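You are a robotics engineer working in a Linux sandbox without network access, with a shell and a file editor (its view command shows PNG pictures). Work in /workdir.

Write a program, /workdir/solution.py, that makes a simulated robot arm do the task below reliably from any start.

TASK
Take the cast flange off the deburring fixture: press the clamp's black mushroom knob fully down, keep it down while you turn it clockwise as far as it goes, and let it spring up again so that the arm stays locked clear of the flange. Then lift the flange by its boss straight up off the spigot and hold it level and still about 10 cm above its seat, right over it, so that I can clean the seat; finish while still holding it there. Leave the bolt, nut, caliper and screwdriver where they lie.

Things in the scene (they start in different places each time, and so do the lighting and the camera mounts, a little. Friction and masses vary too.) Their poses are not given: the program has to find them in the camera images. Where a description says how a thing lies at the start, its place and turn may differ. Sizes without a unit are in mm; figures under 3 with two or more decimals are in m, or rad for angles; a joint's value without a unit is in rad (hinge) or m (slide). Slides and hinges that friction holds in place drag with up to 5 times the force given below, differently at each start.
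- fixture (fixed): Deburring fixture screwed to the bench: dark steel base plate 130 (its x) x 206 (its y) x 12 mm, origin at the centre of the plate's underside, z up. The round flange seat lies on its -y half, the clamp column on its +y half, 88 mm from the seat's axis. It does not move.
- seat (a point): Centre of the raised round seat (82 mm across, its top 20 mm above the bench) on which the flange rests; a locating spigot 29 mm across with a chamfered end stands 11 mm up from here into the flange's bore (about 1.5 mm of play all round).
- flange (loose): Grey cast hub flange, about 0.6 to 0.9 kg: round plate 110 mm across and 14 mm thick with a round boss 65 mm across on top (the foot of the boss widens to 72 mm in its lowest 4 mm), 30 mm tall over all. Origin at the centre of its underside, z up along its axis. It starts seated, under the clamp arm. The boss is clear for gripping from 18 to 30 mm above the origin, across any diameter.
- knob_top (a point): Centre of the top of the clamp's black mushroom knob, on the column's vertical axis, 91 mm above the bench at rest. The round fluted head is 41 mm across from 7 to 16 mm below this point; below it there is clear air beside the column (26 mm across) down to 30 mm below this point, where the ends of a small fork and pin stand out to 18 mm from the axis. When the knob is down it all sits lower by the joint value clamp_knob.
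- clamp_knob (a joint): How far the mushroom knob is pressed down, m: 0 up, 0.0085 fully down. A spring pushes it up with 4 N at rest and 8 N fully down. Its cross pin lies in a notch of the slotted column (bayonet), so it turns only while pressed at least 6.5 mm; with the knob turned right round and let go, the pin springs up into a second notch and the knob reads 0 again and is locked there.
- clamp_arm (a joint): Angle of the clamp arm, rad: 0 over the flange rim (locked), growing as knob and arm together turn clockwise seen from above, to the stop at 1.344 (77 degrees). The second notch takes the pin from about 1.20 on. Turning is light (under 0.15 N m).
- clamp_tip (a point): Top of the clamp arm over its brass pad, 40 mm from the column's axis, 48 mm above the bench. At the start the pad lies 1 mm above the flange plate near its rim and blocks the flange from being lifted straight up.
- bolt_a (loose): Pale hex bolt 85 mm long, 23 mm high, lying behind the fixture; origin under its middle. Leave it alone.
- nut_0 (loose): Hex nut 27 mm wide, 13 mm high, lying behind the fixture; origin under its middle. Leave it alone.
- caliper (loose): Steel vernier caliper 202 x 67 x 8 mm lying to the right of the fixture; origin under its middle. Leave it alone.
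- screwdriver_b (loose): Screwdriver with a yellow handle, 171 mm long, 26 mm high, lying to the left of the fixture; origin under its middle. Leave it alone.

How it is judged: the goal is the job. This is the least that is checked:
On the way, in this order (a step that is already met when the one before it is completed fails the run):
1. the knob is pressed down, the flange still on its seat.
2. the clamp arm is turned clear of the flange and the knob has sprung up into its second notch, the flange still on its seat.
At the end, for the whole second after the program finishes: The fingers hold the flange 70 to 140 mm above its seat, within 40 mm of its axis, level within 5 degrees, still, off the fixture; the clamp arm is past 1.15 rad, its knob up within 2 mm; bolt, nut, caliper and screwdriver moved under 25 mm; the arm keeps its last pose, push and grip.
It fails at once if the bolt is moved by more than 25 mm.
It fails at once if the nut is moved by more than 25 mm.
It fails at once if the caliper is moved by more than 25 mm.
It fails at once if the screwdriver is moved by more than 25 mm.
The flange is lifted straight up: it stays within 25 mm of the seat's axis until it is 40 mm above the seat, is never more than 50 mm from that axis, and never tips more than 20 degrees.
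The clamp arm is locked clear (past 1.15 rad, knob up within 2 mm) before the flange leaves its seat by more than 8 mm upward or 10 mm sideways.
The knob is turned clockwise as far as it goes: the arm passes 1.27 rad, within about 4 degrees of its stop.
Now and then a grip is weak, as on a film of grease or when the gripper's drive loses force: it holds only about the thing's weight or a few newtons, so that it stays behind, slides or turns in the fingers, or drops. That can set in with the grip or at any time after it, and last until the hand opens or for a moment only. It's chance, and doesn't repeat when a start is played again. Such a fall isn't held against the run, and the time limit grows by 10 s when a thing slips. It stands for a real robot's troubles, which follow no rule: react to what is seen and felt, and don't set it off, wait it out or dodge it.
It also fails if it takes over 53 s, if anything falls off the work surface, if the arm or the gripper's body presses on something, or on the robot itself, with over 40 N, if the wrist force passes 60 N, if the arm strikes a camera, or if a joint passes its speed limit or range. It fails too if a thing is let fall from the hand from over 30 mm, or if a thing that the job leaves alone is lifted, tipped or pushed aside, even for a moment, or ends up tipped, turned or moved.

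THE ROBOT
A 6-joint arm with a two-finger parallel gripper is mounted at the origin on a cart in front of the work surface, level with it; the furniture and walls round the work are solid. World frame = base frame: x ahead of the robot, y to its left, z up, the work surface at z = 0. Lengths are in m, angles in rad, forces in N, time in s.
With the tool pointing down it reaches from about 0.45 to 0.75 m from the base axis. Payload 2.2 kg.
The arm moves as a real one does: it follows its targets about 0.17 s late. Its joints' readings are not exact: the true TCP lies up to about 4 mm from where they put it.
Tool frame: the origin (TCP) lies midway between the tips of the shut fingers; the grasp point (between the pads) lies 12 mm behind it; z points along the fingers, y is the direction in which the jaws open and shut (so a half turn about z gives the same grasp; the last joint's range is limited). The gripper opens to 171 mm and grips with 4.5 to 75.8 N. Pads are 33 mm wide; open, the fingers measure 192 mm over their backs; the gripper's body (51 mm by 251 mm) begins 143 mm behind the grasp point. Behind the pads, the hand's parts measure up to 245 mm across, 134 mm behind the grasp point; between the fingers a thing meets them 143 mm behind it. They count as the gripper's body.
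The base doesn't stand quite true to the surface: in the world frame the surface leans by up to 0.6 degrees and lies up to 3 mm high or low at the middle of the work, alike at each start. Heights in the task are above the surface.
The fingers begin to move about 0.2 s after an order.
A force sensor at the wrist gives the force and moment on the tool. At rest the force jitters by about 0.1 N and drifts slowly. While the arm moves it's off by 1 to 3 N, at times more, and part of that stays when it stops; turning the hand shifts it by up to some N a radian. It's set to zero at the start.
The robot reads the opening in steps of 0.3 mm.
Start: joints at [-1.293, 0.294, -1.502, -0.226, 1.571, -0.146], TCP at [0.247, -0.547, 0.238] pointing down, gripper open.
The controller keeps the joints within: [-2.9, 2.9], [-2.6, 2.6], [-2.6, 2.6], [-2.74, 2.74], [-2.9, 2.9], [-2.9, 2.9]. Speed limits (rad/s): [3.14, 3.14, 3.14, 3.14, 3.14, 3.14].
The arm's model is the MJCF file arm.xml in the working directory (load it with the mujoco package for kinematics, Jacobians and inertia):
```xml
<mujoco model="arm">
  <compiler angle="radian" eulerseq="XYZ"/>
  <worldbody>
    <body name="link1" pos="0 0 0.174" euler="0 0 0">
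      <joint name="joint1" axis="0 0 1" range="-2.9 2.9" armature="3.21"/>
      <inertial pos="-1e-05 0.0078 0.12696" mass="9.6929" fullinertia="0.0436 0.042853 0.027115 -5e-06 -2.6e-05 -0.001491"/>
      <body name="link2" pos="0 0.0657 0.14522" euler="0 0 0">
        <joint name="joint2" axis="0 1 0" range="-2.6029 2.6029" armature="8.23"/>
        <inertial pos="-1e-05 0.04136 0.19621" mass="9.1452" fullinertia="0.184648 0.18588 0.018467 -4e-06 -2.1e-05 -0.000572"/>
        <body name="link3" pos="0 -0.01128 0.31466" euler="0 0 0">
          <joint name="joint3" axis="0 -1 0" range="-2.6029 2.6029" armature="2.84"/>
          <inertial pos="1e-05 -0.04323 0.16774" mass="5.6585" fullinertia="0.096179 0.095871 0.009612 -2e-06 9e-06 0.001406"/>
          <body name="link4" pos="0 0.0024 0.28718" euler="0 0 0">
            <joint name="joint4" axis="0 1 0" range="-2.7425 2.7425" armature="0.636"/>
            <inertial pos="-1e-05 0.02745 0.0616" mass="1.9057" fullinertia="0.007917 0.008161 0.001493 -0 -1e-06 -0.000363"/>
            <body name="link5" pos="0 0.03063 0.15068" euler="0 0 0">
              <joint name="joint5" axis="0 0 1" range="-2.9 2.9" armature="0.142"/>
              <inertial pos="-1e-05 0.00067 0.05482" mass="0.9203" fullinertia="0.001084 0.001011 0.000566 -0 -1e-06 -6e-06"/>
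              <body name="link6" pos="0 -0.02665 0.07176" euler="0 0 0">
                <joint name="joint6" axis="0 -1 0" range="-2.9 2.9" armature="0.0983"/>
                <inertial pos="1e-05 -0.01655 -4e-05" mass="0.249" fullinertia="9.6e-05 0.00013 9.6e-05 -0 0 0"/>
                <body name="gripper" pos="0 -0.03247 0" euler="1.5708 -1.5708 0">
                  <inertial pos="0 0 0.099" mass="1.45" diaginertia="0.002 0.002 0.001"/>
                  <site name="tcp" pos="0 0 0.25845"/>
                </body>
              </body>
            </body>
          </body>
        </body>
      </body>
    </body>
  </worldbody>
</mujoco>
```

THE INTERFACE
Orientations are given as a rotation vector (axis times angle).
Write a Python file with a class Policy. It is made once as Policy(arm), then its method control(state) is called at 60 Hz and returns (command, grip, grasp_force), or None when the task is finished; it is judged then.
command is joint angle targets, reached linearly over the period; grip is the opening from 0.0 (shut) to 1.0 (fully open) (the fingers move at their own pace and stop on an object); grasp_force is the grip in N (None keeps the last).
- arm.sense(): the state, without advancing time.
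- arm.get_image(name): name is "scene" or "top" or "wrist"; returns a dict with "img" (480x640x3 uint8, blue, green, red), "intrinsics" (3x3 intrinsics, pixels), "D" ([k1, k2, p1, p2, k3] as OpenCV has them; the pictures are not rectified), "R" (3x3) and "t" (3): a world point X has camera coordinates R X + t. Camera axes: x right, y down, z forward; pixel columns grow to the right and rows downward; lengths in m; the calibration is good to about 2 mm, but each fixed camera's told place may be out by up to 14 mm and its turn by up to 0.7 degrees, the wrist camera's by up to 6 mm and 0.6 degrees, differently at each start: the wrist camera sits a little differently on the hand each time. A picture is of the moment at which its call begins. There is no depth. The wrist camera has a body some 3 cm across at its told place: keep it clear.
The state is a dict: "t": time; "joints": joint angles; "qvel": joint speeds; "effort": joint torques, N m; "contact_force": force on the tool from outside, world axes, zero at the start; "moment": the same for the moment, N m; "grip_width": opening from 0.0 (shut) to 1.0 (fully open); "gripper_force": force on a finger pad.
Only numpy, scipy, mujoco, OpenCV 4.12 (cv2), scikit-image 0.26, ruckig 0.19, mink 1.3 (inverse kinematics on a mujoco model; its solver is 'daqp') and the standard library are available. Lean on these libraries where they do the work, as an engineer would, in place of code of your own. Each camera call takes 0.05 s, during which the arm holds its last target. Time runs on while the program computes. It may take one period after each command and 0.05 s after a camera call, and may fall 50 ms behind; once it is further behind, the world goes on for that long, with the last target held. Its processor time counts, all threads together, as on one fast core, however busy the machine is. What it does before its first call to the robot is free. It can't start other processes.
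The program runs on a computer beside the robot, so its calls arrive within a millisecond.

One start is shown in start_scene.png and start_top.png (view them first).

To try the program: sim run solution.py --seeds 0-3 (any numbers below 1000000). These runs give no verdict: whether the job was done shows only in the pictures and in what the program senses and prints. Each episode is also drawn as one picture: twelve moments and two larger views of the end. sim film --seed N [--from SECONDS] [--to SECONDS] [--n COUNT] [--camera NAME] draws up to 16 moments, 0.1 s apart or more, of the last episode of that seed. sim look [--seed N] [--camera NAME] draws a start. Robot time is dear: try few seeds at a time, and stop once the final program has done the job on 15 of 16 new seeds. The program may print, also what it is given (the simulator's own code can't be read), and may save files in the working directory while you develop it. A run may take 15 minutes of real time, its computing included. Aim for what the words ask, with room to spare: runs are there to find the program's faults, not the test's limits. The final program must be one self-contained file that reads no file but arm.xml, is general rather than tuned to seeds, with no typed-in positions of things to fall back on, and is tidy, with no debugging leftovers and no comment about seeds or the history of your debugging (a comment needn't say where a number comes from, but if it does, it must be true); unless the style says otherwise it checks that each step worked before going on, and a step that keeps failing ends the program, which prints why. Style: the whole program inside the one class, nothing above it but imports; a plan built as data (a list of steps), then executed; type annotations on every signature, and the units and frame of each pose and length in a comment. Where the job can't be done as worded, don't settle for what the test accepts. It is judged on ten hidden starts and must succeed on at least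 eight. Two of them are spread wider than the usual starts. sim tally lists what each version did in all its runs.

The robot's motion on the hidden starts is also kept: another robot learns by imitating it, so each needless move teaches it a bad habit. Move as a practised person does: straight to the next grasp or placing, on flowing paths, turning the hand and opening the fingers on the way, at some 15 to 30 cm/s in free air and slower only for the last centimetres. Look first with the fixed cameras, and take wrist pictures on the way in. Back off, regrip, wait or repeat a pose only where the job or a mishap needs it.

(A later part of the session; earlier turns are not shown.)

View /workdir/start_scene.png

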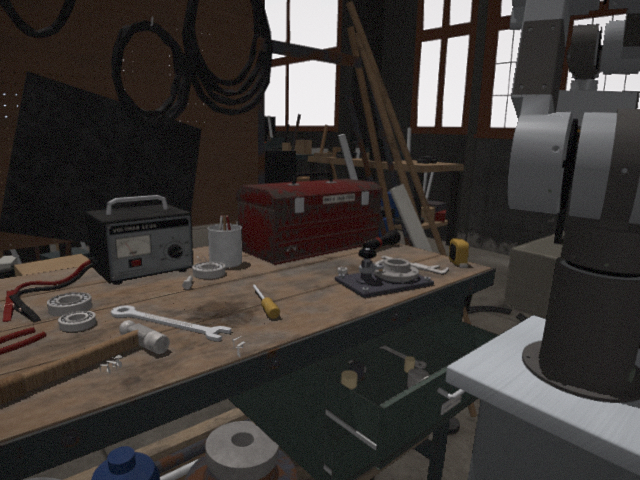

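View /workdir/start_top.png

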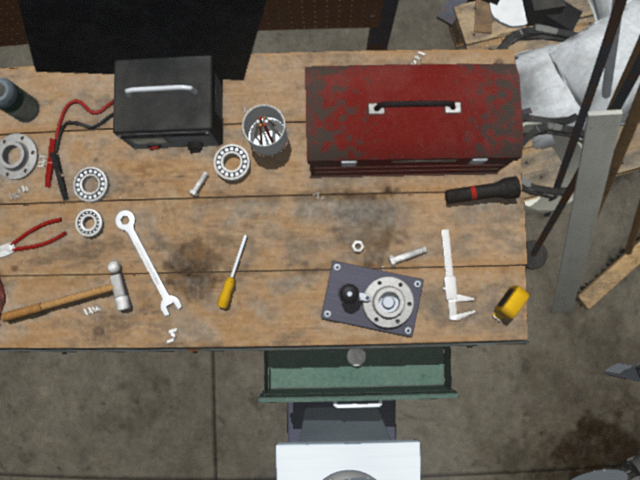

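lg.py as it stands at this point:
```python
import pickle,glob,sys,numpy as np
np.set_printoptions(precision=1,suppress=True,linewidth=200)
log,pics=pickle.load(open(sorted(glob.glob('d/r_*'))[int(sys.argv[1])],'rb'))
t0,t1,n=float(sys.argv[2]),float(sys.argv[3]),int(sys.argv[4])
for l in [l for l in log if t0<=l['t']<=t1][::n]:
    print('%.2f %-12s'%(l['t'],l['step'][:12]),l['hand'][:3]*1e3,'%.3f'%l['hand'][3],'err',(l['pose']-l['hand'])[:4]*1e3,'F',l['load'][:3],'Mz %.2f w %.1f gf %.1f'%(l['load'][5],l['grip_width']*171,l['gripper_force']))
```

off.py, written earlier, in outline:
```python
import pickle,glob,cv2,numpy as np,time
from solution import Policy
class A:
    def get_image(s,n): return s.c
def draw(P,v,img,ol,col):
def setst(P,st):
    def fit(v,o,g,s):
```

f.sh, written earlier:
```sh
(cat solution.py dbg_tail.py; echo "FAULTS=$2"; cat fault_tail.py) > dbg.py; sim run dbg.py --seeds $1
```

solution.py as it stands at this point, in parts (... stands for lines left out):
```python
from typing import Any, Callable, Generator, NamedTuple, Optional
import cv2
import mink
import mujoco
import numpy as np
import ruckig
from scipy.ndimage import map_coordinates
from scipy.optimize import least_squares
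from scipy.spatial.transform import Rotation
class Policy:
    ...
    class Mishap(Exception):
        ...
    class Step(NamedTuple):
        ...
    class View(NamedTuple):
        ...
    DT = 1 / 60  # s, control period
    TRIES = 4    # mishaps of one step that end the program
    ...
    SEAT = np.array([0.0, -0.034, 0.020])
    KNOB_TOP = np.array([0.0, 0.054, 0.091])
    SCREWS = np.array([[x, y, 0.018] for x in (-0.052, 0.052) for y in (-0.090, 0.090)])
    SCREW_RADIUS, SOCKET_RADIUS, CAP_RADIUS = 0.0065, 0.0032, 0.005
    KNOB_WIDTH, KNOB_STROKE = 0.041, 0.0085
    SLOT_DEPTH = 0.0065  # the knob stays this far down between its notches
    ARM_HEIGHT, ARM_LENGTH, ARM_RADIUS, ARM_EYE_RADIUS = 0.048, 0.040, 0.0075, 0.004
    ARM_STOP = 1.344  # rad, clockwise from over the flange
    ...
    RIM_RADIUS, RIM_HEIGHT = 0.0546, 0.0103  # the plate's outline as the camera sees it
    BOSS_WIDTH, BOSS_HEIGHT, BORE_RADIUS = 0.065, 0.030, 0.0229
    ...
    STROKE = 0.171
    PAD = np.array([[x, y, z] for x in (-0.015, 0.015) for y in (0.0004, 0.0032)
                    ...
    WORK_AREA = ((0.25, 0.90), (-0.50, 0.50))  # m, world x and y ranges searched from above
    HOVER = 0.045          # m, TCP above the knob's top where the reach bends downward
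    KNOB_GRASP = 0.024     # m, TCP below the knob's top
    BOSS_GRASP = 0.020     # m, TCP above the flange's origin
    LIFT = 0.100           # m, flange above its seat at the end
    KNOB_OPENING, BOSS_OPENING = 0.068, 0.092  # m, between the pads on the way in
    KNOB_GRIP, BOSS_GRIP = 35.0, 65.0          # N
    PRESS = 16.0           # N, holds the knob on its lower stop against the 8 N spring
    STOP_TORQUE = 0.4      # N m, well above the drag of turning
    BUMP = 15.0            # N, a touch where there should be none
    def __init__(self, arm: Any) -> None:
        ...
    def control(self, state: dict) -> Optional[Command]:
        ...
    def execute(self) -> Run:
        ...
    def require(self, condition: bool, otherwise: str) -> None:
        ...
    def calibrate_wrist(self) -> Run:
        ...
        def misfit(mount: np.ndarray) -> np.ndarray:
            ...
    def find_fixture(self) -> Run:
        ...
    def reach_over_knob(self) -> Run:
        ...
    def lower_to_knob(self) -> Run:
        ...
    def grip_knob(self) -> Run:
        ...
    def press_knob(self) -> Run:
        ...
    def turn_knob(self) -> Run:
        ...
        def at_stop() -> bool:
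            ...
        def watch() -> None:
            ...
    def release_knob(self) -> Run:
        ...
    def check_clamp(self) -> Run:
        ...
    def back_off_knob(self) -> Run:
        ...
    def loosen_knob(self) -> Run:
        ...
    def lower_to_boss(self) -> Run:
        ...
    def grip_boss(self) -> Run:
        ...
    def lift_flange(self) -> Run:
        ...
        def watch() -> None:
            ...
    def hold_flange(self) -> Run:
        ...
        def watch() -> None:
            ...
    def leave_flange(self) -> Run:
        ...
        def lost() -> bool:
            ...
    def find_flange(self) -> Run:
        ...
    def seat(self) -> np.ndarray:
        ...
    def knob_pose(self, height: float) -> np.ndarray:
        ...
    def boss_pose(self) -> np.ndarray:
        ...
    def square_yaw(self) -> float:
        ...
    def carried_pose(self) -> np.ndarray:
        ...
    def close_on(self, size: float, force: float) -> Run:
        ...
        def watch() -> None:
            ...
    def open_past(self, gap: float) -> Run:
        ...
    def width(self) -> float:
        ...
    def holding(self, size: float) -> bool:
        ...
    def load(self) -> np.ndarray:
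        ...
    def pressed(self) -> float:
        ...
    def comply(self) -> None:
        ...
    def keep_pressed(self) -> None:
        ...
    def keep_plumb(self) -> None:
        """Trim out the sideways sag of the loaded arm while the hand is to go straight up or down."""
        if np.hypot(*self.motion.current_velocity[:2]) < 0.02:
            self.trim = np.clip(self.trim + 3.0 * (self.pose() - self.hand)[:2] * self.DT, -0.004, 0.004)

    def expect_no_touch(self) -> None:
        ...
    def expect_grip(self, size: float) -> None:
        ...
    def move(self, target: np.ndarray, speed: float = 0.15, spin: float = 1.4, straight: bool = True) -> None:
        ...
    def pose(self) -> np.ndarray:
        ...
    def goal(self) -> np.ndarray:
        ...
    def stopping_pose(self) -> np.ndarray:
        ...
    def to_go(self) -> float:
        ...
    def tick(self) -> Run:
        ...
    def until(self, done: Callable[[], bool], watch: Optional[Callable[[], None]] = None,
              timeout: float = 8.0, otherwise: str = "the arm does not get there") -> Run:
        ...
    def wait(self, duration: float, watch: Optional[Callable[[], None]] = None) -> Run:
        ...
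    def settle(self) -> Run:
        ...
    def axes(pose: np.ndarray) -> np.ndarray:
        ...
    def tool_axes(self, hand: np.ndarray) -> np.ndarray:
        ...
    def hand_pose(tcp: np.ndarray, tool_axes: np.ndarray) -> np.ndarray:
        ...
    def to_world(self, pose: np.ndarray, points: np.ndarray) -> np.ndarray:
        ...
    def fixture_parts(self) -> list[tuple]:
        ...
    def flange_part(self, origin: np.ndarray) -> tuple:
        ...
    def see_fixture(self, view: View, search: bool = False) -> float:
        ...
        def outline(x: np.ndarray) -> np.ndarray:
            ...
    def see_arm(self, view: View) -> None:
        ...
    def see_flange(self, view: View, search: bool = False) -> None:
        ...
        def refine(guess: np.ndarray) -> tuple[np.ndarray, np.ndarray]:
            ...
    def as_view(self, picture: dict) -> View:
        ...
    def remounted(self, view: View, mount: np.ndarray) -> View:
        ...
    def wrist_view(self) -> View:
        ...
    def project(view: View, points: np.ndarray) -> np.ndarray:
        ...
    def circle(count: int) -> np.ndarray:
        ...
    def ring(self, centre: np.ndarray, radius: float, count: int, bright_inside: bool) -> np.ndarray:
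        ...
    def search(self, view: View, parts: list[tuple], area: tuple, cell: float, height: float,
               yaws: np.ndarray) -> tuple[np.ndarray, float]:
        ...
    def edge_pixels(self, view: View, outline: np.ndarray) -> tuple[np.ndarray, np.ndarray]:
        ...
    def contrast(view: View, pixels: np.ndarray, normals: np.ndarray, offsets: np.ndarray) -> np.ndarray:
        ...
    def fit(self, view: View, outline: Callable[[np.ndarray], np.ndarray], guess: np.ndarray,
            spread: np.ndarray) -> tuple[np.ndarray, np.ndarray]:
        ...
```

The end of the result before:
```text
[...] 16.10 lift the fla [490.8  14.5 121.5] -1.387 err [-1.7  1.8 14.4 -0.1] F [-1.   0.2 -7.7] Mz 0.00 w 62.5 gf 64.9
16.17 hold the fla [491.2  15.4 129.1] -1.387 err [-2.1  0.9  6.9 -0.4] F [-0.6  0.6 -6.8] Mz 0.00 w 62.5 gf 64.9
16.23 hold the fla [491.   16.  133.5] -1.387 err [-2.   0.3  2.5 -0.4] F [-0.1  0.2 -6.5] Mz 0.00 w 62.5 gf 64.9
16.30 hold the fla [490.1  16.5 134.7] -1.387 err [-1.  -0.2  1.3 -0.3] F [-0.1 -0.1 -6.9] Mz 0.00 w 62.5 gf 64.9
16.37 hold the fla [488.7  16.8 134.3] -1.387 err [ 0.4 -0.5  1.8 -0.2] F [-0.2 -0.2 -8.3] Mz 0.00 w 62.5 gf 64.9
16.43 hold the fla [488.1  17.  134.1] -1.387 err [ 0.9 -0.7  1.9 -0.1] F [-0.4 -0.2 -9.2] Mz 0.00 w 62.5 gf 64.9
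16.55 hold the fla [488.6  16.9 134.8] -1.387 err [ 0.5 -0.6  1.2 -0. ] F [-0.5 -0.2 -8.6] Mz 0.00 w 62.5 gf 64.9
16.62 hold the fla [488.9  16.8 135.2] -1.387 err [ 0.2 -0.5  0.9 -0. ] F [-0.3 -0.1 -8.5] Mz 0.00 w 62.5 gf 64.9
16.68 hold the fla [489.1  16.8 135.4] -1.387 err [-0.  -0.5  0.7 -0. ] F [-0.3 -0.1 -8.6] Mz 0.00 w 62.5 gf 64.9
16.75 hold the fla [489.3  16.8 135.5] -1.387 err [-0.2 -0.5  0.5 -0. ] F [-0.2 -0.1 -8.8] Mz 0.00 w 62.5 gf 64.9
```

```bash
cd /workdir; python - <<'E'
s=open('solution.py').read()
a="self.trim = np.clip(self.trim + 3.0 * (self.pose() - self.hand)[:2] * self.DT, -0.004, 0.004)"
assert a in s
s=s.replace(a,"""sag = np.clip((self.pose() - self.hand)[:2], -0.003, 0.003)
            self.trim += 0.25 * (1.2 * sag - self.trim)""")
open('solution.py','w').write(s)
E
sh f.sh 132 "[('lift the flange',1.0,'drop',0.15)]"; python lg.py -1 0 99 4 | grep -E "lift|hold" | tail -28
sh f.sh 106 "[('lift the flange',0.9,'grease',99)]"
```

```text
seed 132: ran (18.3 s, 0.05 s of it while the program computed)
  peaks (forces smoothed over 0.04 s; joint_speed as a share of its limit): {'wrist_N': 22.58, 'joint_speed': 0.45}
  printed:
     2.52 fix [492.5  56.3  -3.4 455.    0.   -0. ] down -0.0 agree 0.40 0.67
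     3.30 fix [490.5  57.   -4.8 453.3   0.1   0. ] down 0.8 agree 0.58 0.96
     7.47 fix [490.9  55.1  -4.  452.3  -0.    0. ] down -2.3 agree 0.34 0.67
     arm 1.34
     8.75 flange-guess [-0.1  0.8  1.1  0.   3.7 -0.6] over seat [-0.1  0.8  1.1] lean deg [ 0.2 -0. ] agree 0.77
    INJECT 9.75 ('lift the flange', 1.0, 'drop', 0.15)
    9.9 s, lift the flange: the fingers are 58 mm apart, not on the part
     10.55 flange-guess [-111.2  -47.4  -17.9   -0.    -7.6  -80.1] over seat [-111.2  -47.4  -17.9] lean deg [-0.4 -4.6] agree 0.14
     12.03 flange-guess [-6.  -3.2 -0.   0.  -0.6 95.5] over seat [-117.1  -50.5  -17.9] lean deg [-0.5  0.9] agree 0.99
     12.23 flange-guess [-0.   0.1 -0.1  0.   3.8 -1.2] over seat [-117.2  -50.4  -18.1] lean deg [-0.3  0.8] agree 0.98
     14.27 flange-guess [  3.2   1.4   0.2  -0.    0.7 -14.8] over seat [-113.9  -49.1  -17.9] lean deg [-0.2 -0. ] agree 0.84
     16.65 flange-guess [ 0.3 -0.1  0.1  0.  -2.9 -8. ] over seat [-0.   1.9 98.5] lean deg [-0.3 -0.4] agree 0.67
     16.95 flange-guess [ 0.3 -0.1  0.   0.  -4.4 -7.7] over seat [-1.8  2.1 98.9] lean deg [-0.4 -0.4] agree 0.65
    Done: the clamp is locked clear and the flange is held above its seat.
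    [('check the wrist camera', 0.0), ('find the fixture', 0.07), ('reach over the knob', 0.18), ('lower round the knob', 2.87), ('grip the knob', 3.8), ('press the knob', 4.37), ('turn the knob', 5.0), ('let the knob up', 6.63), ('check the clamp', 7.08), ('lower round the boss', 7.47), ('grip the boss', 8.2), ('lift the flange', 8.75), ('remedy', 9.9), ('lower round the boss', 12.23), ('grip the boss', 13.7), ('lift the flange', 14.27), ('hold the flange', 16.33)]
    mount [-3.  -0.6  3.7  2.4  5.1 -1.9]
seed 132 drawn, picture: /workdir/pics/film_14_132.png
1 run
15.08 lift the fla [383.  -24.2  50. ] -1.118 err [ 5.8 -1.7 30.5 -0.1] F [ -0.9  -0.3 -10.6] Mz 0.00 w 61.5 gf 61.3
15.15 lift the fla [383.4 -24.2  58.9] -1.118 err [ 5.4 -1.7 32.2 -0.1] F [ -0.4  -0.4 -11. ] Mz -0.00 w 61.5 gf 61.3
15.22 lift the fla [386.5 -25.2  70.2] -1.119 err [ 2.3 -0.6 31.6  0.1] F [ 2.  -0.9 -9.1] Mz 0.00 w 61.5 gf 61.3
15.28 lift the fla [388.3 -25.9  81.1] -1.118 err [ 0.6  0.  31.3 -0. ] F [ 2.5 -0.6 -8.3] Mz 0.00 w 61.5 gf 61.3
15.35 lift the fla [388.2 -25.8  91.3] -1.118 err [ 1.   0.3 31.3 -0.1] F [ 0.8 -1.3 -8.3] Mz 0.01 w 61.5 gf 61.3
15.42 lift the fla [387.3 -25.5 101.5] -1.118 err [ 4.7  2.8 28.9 -0.2] F [ 0.1 -1.  -8.5] Mz 0.00 w 61.5 gf 61.3
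15.48 lift the fla [387.3 -24.8 111.7] -1.119 err [11.   8.3 23.   0.2] F [-0.4 -0.8 -9.2] Mz 0.01 w 61.5 gf 61.4
15.55 lift the fla [389.6 -22.9 121.2] -1.119 err [18.  15.8 14.8  0.8] F [-1.1 -1.7 -7.8] Mz 0.00 w 61.5 gf 61.4
15.62 lift the fla [394.5 -18.8 128.2] -1.120 err [23.7 22.3  7.8  1.5] F [-1.4 -2.8 -7. ] Mz 0.01 w 61.5 gf 61.4
15.68 lift the fla [401.6 -11.8 132.2] -1.120 err [27.3 25.1  3.8  1.5] F [-0.6 -3.1 -6.7] Mz 0.01 w 61.5 gf 61.4
15.75 lift the fla [410.   -3.  133.5] -1.120 err [29.5 23.3  2.4  1.1] F [-0.4 -2.  -7.4] Mz 0.01 w 61.5 gf 61.4
15.82 lift the fla [418.9   6.3 133.4] -1.119 err [31.3 17.5  2.6  0.2] F [-0.  -0.1 -9.3] Mz 0.01 w 61.5 gf 61.4
15.88 lift the fla [428.   14.4 132.7] -1.118 err [32.8 10.1  3.3 -0.9] F [ 0.   0.4 -9. ] Mz -0.00 w 61.5 gf 61.4
15.95 lift the fla [438.1  19.8 132.4] -1.117 err [33.4  4.6  3.6 -1.6] F [-0.   1.1 -9.3] Mz -0.00 w 61.5 gf 61.4
16.02 lift the fla [448.7  22.7 132.4] -1.117 err [33.5  1.8  3.6 -1.5] F [ 0.5  0.7 -8.4] Mz 0.00 w 61.5 gf 61.4
16.08 lift the fla [459.5  24.  132.4] -1.117 err [32.9  0.5  3.5 -1.1] F [ 0.8  0.7 -8.5] Mz 0.00 w 61.5 gf 61.4
16.15 lift the fla [470.5  24.5 132.6] -1.118 err [29.8 -0.   3.4 -0.7] F [ 0.9 -0.7 -8.6] Mz 0.00 w 61.5 gf 61.3
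16.22 lift the fla [480.7  24.7 132.5] -1.118 err [23.8 -0.2  3.5 -0.3] F [ 0.4 -1.  -9. ] Mz 0.00 w 61.5 gf 61.3
16.28 lift the fla [489.4  24.7 132.2] -1.118 err [16.4 -0.2  3.8 -0. ] F [ 0.7 -1.5 -9. ] Mz -0.00 w 61.5 gf 61.3
16.35 hold the fla [495.5  24.7 131.9] -1.119 err [10.3 -0.2  4.1  0.1] F [ 1.8 -0.9 -8.2] Mz 0.00 w 61.5 gf 61.3
16.42 hold the fla [499.6  24.8 131.9] -1.119 err [ 6.1 -0.3  4.1  0.2] F [ 0.4 -0.7 -9. ] Mz 0.00 w 61.5 gf 61.3
16.48 hold the fla [503.2  24.6 133. ] -1.119 err [ 2.5 -0.2  2.9  0.1] F [ 0.9 -0.9 -9. ] Mz 0.01 w 61.5 gf 61.3
16.55 hold the fla [505.9  24.4 134.4] -1.119 err [-0.1  0.1  1.5  0.1] F [ 1.2 -0.9 -8.8] Mz 0.01 w 61.5 gf 61.3
16.62 hold the fla [507.   24.3 135.2] -1.119 err [-1.3  0.1  0.8  0.1] F [ 1.2 -0.9 -8.5] Mz 0.01 w 61.5 gf 61.3
16.73 hold the fla [505.7  24.5 135.1] -1.119 err [ 0.  -0.   0.8  0. ] F [ 0.5 -0.9 -9.1] Mz 0.01 w 61.5 gf 61.3
16.80 hold the fla [504.8  24.7 135.2] -1.118 err [ 1.  -0.2  0.8 -0.1] F [-0.1 -0.6 -9.1] Mz 0.00 w 61.5 gf 61.4
16.87 hold the fla [504.7  24.7 135.4] -1.118 err [ 1.1 -0.2  0.6 -0.1] F [-0.1 -0.7 -9.2] Mz -0.00 w 61.5 gf 61.3
16.93 hold the fla [505.1  24.5 135.7] -1.119 err [ 0.7 -0.   0.3  0. ] F [ 0.5 -0.8 -9. ] Mz 0.00 w 61.5 gf 61.3
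seed 106: ran (16.08 s, 0.05 s of it while the program computed)
  peaks (forces smoothed over 0.04 s; joint_speed as a share of its limit): {'wrist_N': 21.33, 'joint_speed': 0.45}
  printed:
     2.48 fix [564.3  40.4  -3.5 -50.1   0.1   0. ] down 0.1 agree 0.54 1.00
     3.27 fix [562.4  41.3  -5.2 -48.7   0.2  -0. ] down 1.0 agree 0.66 1.00
     7.50 fix [562.4  41.2  -4.9 -49.7   0.1   0.1] down 1.4 agree 0.56 1.00
     arm 1.34
     8.80 flange-guess [ 0.2 -1.2  1.3  0.   5.7 -0.1] over seat [ 0.2 -1.2  1.3] lean deg [ 0.3 -0. ] agree 0.70
    INJECT 9.7167 ('lift the flange', 0.9, 'grease', 99)
    10.0 s, lift the flange: the fingers are 58 mm apart, not on the part
     11.08 flange-guess [ 0.8 -1.5  1.7  0.   5.8  6. ] over seat [ 0.8 -1.5  1.7] lean deg [0.3 0.3] agree 0.87
     12.92 flange-guess [ 0.1 -0.9 -0.1  0.   1.  -5.6] over seat [ 0.9 -2.5  1.6] lean deg [0.4 0. ] agree 0.73
     14.42 flange-guess [-0.1  0.1  0.1 -0.  -0.   0.9] over seat [-1.3 -0.8 98.5] lean deg [0.4 0.2] agree 0.59
     14.73 flange-guess [-0.   0.   0.2 -0.  -0.8  0.8] over seat [-1.2 -0.9 98.8] lean deg [0.4 0.3] agree 0.60
    Done: the clamp is locked clear and the flange is held above its seat.
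    [('check the wrist camera', 0.0), ('find the fixture', 0.07), ('reach over the knob', 0.18), ('lower round the knob', 2.85), ('grip the knob', 3.78), ('press the knob', 4.33), ('turn the knob', 4.98), ('let the knob up', 6.65), ('check the clamp', 7.1), ('lower round the boss', 7.5), ('grip the boss', 8.25), ('lift the flange', 8.8), ('remedy', 9.98), ('lower round the boss', 11.08), ('grip the boss', 12.35), ('lift the flange', 12.92), ('hold the flange', 14.12)]
    mount [-1.6 -1.2  4.  -2.4  6.3 -2.8]
seed 106 drawn, picture: /workdir/pics/film_15_106.png
1 run
```

```bash
cd /workdir; python lg.py -1 12.9 99 4; python lg.py -2 7.1 7.5 3; cat > t8.py <<'E'
from off import *
import solution,sys
for f in sorted(glob.glob('d/r_*')):
    log,pics=pickle.load(open(f,'rb'));a=A();P=Policy(a);w=[p for p in pics if p['name']=='wrist']
    setst(P,w[0]['st']);P.commanded.update(w[0]['st']['joints']);P.motion.current_position=P.hand;P.move(P.hand)
    a.c=w[0];next(P.calibrate_wrist());a.c=pics[1];next(P.find_fixture())
    for k,p in enumerate(w[1:]):
        if p['step'] in('grip the boss',):break
        a.c=p;v=P.wrist_view();d=P.see_fixture(v,k==0)
        if p['step'] in('check the clamp','remedy'):
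            oc=P.contrast;L=[]
            P.contrast=lambda *x:(L.append(oc(*x)),L[-1])[1]
            P.see_arm(v);P.contrast=oc
            an=np.arange(-0.1,P.ARM_STOP+.15,.015);sc=np.clip(L[0].max(1),0,.25).reshape(len(an),-1).mean(1)
            print(p['step'],'%.2f best %.3f other %.3f'%(P.arm_angle,sc.max(),sc[abs(an-an[sc.argmax()])>.1].max()))
E
python t8.py
```

```text
12.90 grip the bos [562.2   5.6  37.4] -1.620 err [-0.5 -0.  -0.6 -0.1] F [-0.3  0.2  2. ] Mz -0.00 w 60.8 gf 70.3
13.02 lift the fla [562.2   5.6  37.4] -1.620 err [-0.5  0.  -0.2 -0. ] F [-1.3  0.4  3.6] Mz -0.01 w 60.8 gf 70.6
13.08 lift the fla [562.2   5.7  37.4] -1.620 err [-0.5 -0.   2.1 -0.1] F [-1.2  0.5  4.2] Mz -0.00 w 60.8 gf 70.7
13.15 lift the fla [562.1   5.7  37.4] -1.620 err [-0.4 -0.   5.4 -0.1] F [0.4 0.3 2.7] Mz 0.01 w 60.8 gf 70.2
13.22 lift the fla [560.4   5.6  37.3] -1.621 err [ 1.3 -0.   8.9  0.1] F [ 1.2 -0.2 -1.7] Mz 0.01 w 60.8 gf 69.8
13.28 lift the fla [559.    5.6  38.4] -1.621 err [ 2.7  0.  11.1  0.2] F [ 2.7 -0.7 -6.7] Mz 0.01 w 60.8 gf 69.6
13.35 lift the fla [559.1   5.7  41.4] -1.621 err [ 2.6 -0.1 11.5  0.1] F [-0.  -0.4 -6.6] Mz 0.01 w 60.8 gf 69.6
13.42 lift the fla [560.2   6.   44.7] -1.620 err [ 1.5 -0.3 11.8 -0.1] F [-0.9  1.6 -6.6] Mz 0.00 w 60.8 gf 69.6
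13.48 lift the fla [562.4   5.2  49.2] -1.621 err [-0.7  0.4 13.3  0.3] F [-0.3 -0.2 -6.4] Mz 0.01 w 60.8 gf 69.6
13.55 lift the fla [563.2   5.4  53.6] -1.620 err [-1.5  0.2 18.2  0. ] F [ 1.1  0.  -5.9] Mz 0.01 w 60.8 gf 69.6
13.62 lift the fla [561.5   5.4  58.1] -1.621 err [ 0.2  0.2 24.3  0.3] F [-0.2  0.  -7.5] Mz 0.01 w 60.8 gf 69.6
13.68 lift the fla [559.7   5.8  65. ] -1.621 err [ 2.  -0.2 28.1  0.2] F [-1.5  0.2 -8. ] Mz 0.01 w 60.8 gf 69.6
13.75 lift the fla [559.7   6.   74.5] -1.620 err [ 2.  -0.4 29.3 -0. ] F [-1.5  0.3 -7. ] Mz 0.01 w 60.8 gf 69.6
13.82 lift the fla [561.2   5.6  85.3] -1.621 err [ 0.5  0.  29.1  0.1] F [-0.1  0.1 -6.5] Mz 0.01 w 60.8 gf 69.6
13.88 lift the fla [562.5   5.5  96.2] -1.621 err [-1.3  0.8 28.   0.1] F [ 0.9 -0.5 -7.3] Mz 0.01 w 60.8 gf 69.6
13.95 lift the fla [562.5   5.4 106.7] -1.621 err [-1.8  1.8 24.4  0.2] F [ 0.7  0.4 -6. ] Mz 0.01 w 60.8 gf 69.6
14.02 lift the fla [561.7   5.8 116.7] -1.621 err [-1.   1.5 17.7  0.5] F [-0.  -0.5 -6.1] Mz 0.01 w 60.8 gf 69.7
14.08 lift the fla [561.1   7.  125.5] -1.621 err [-0.3  0.3  9.5  0.2] F [-0.2 -0.5 -4.8] Mz 0.00 w 60.8 gf 69.7
14.15 hold the fla [560.8   7.9 131.6] -1.620 err [-0.1 -0.7  3.4 -0.3] F [ 0.3  0.  -4.5] Mz 0.01 w 60.8 gf 69.7
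14.22 hold the fla [560.7   8.  134.2] -1.620 err [ 0.1 -0.7  0.9 -0.3] F [-0.4 -0.  -4.8] Mz 0.01 w 60.8 gf 69.7
14.28 hold the fla [559.9   7.8 134. ] -1.621 err [ 0.8 -0.5  1.1  0.1] F [-0.1 -0.7 -5.9] Mz 0.01 w 60.8 gf 69.6
14.35 hold the fla [559.2   7.6 133.5] -1.620 err [ 1.5 -0.3  1.5 -0.2] F [-0.5 -0.  -6.9] Mz 0.01 w 60.8 gf 69.6
14.42 hold the fla [560.1   7.2 134.1] -1.620 err [ 0.6  0.1  0.9 -0. ] F [-0.4  0.1 -6.1] Mz 0.01 w 60.8 gf 69.6
14.53 hold the fla [561.6   7.  134.9] -1.620 err [-0.9  0.3  0.2 -0.1] F [-0.1 -0.1 -6.1] Mz 0.01 w 60.8 gf 69.6
14.60 hold the fla [561.5   6.9 134.7] -1.620 err [-0.7  0.3  0.4 -0. ] F [-0.4 -0.3 -6.1] Mz 0.01 w 60.8 gf 69.6
14.67 hold the fla [561.1   7.1 134.6] -1.620 err [-0.4  0.2  0.5 -0. ] F [-0.1 -0.1 -5.9] Mz 0.01 w 60.8 gf 69.6
14.73 hold the fla [560.2   7.2 134.3] -1.620 err [0.5 0.1 0.7 0. ] F [-0.3 -0.2 -6.3] Mz 0.01 w 60.8 gf 69.6
7.10 check the cl [463.8 106.   57.7] -1.129 err [ 2.1 -0.5  4.5  5.1] F [ 0.6 -0.3 -0.7] Mz 0.07 w 48.5 gf 0.0
7.15 check the cl [464.3 105.9  59.1] -1.127 err [ 2.3 -1.2  3.1  3.8] F [ 1.6 -0.9 -0.3] Mz 0.04 w 54.5 gf 0.0
7.20 check the cl [465.2 106.2  60.6] -1.126 err [ 3.6 -3.8  1.6  2.5] F [ 1.7 -0.7  0.5] Mz 0.04 w 60.8 gf 0.0
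7.25 check the cl [465.8 105.9  61.3] -1.124 err [ 5.9 -7.8  0.9  1.7] F [ 1.6 -0.6  0.8] Mz 0.04 w 67.2 gf 0.0
7.30 check the cl [466.5 105.1  61.6] -1.123 err [  8.4 -13.2   0.6   0.6] F [ 1.2 -0.   0.1] Mz 0.04 w 73.5 gf 0.0
7.35 check the cl [468.2 103.   62. ] -1.122 err [  9.7 -18.4   0.2  -0. ] F [ 0.5  0.3 -0.6] Mz 0.04 w 79.9 gf 0.0
7.40 check the cl [471.   99.3  62.5] -1.121 err [ 10.  -22.1  -0.3  -0.3] F [0.4 0.4 0.2] Mz 0.03 w 86.2 gf 0.0
7.45 check the cl [473.9  93.9  62.6] -1.121 err [ 10.2 -24.3  -0.4   0. ] F [0.8 0.1 0. ] Mz 0.04 w 89.9 gf 0.0
check the clamp 1.32 best 0.250 other 0.093
check the clamp 1.32 best 0.186 other 0.083
check the clamp 1.34 best 0.242 other 0.096
remedy 0.00 best 0.244 other 0.072
check the clamp 1.32 best 0.246 other 0.082
remedy 0.74 best 0.246 other 0.084
check the clamp 1.34 best 0.192 other 0.055
remedy 0.52 best 0.214 other 0.051
check the clamp 1.34 best 0.223 other 0.097
check the clamp 1.34 best 0.192 other 0.060
check the clamp 1.34 best 0.230 other 0.061
```

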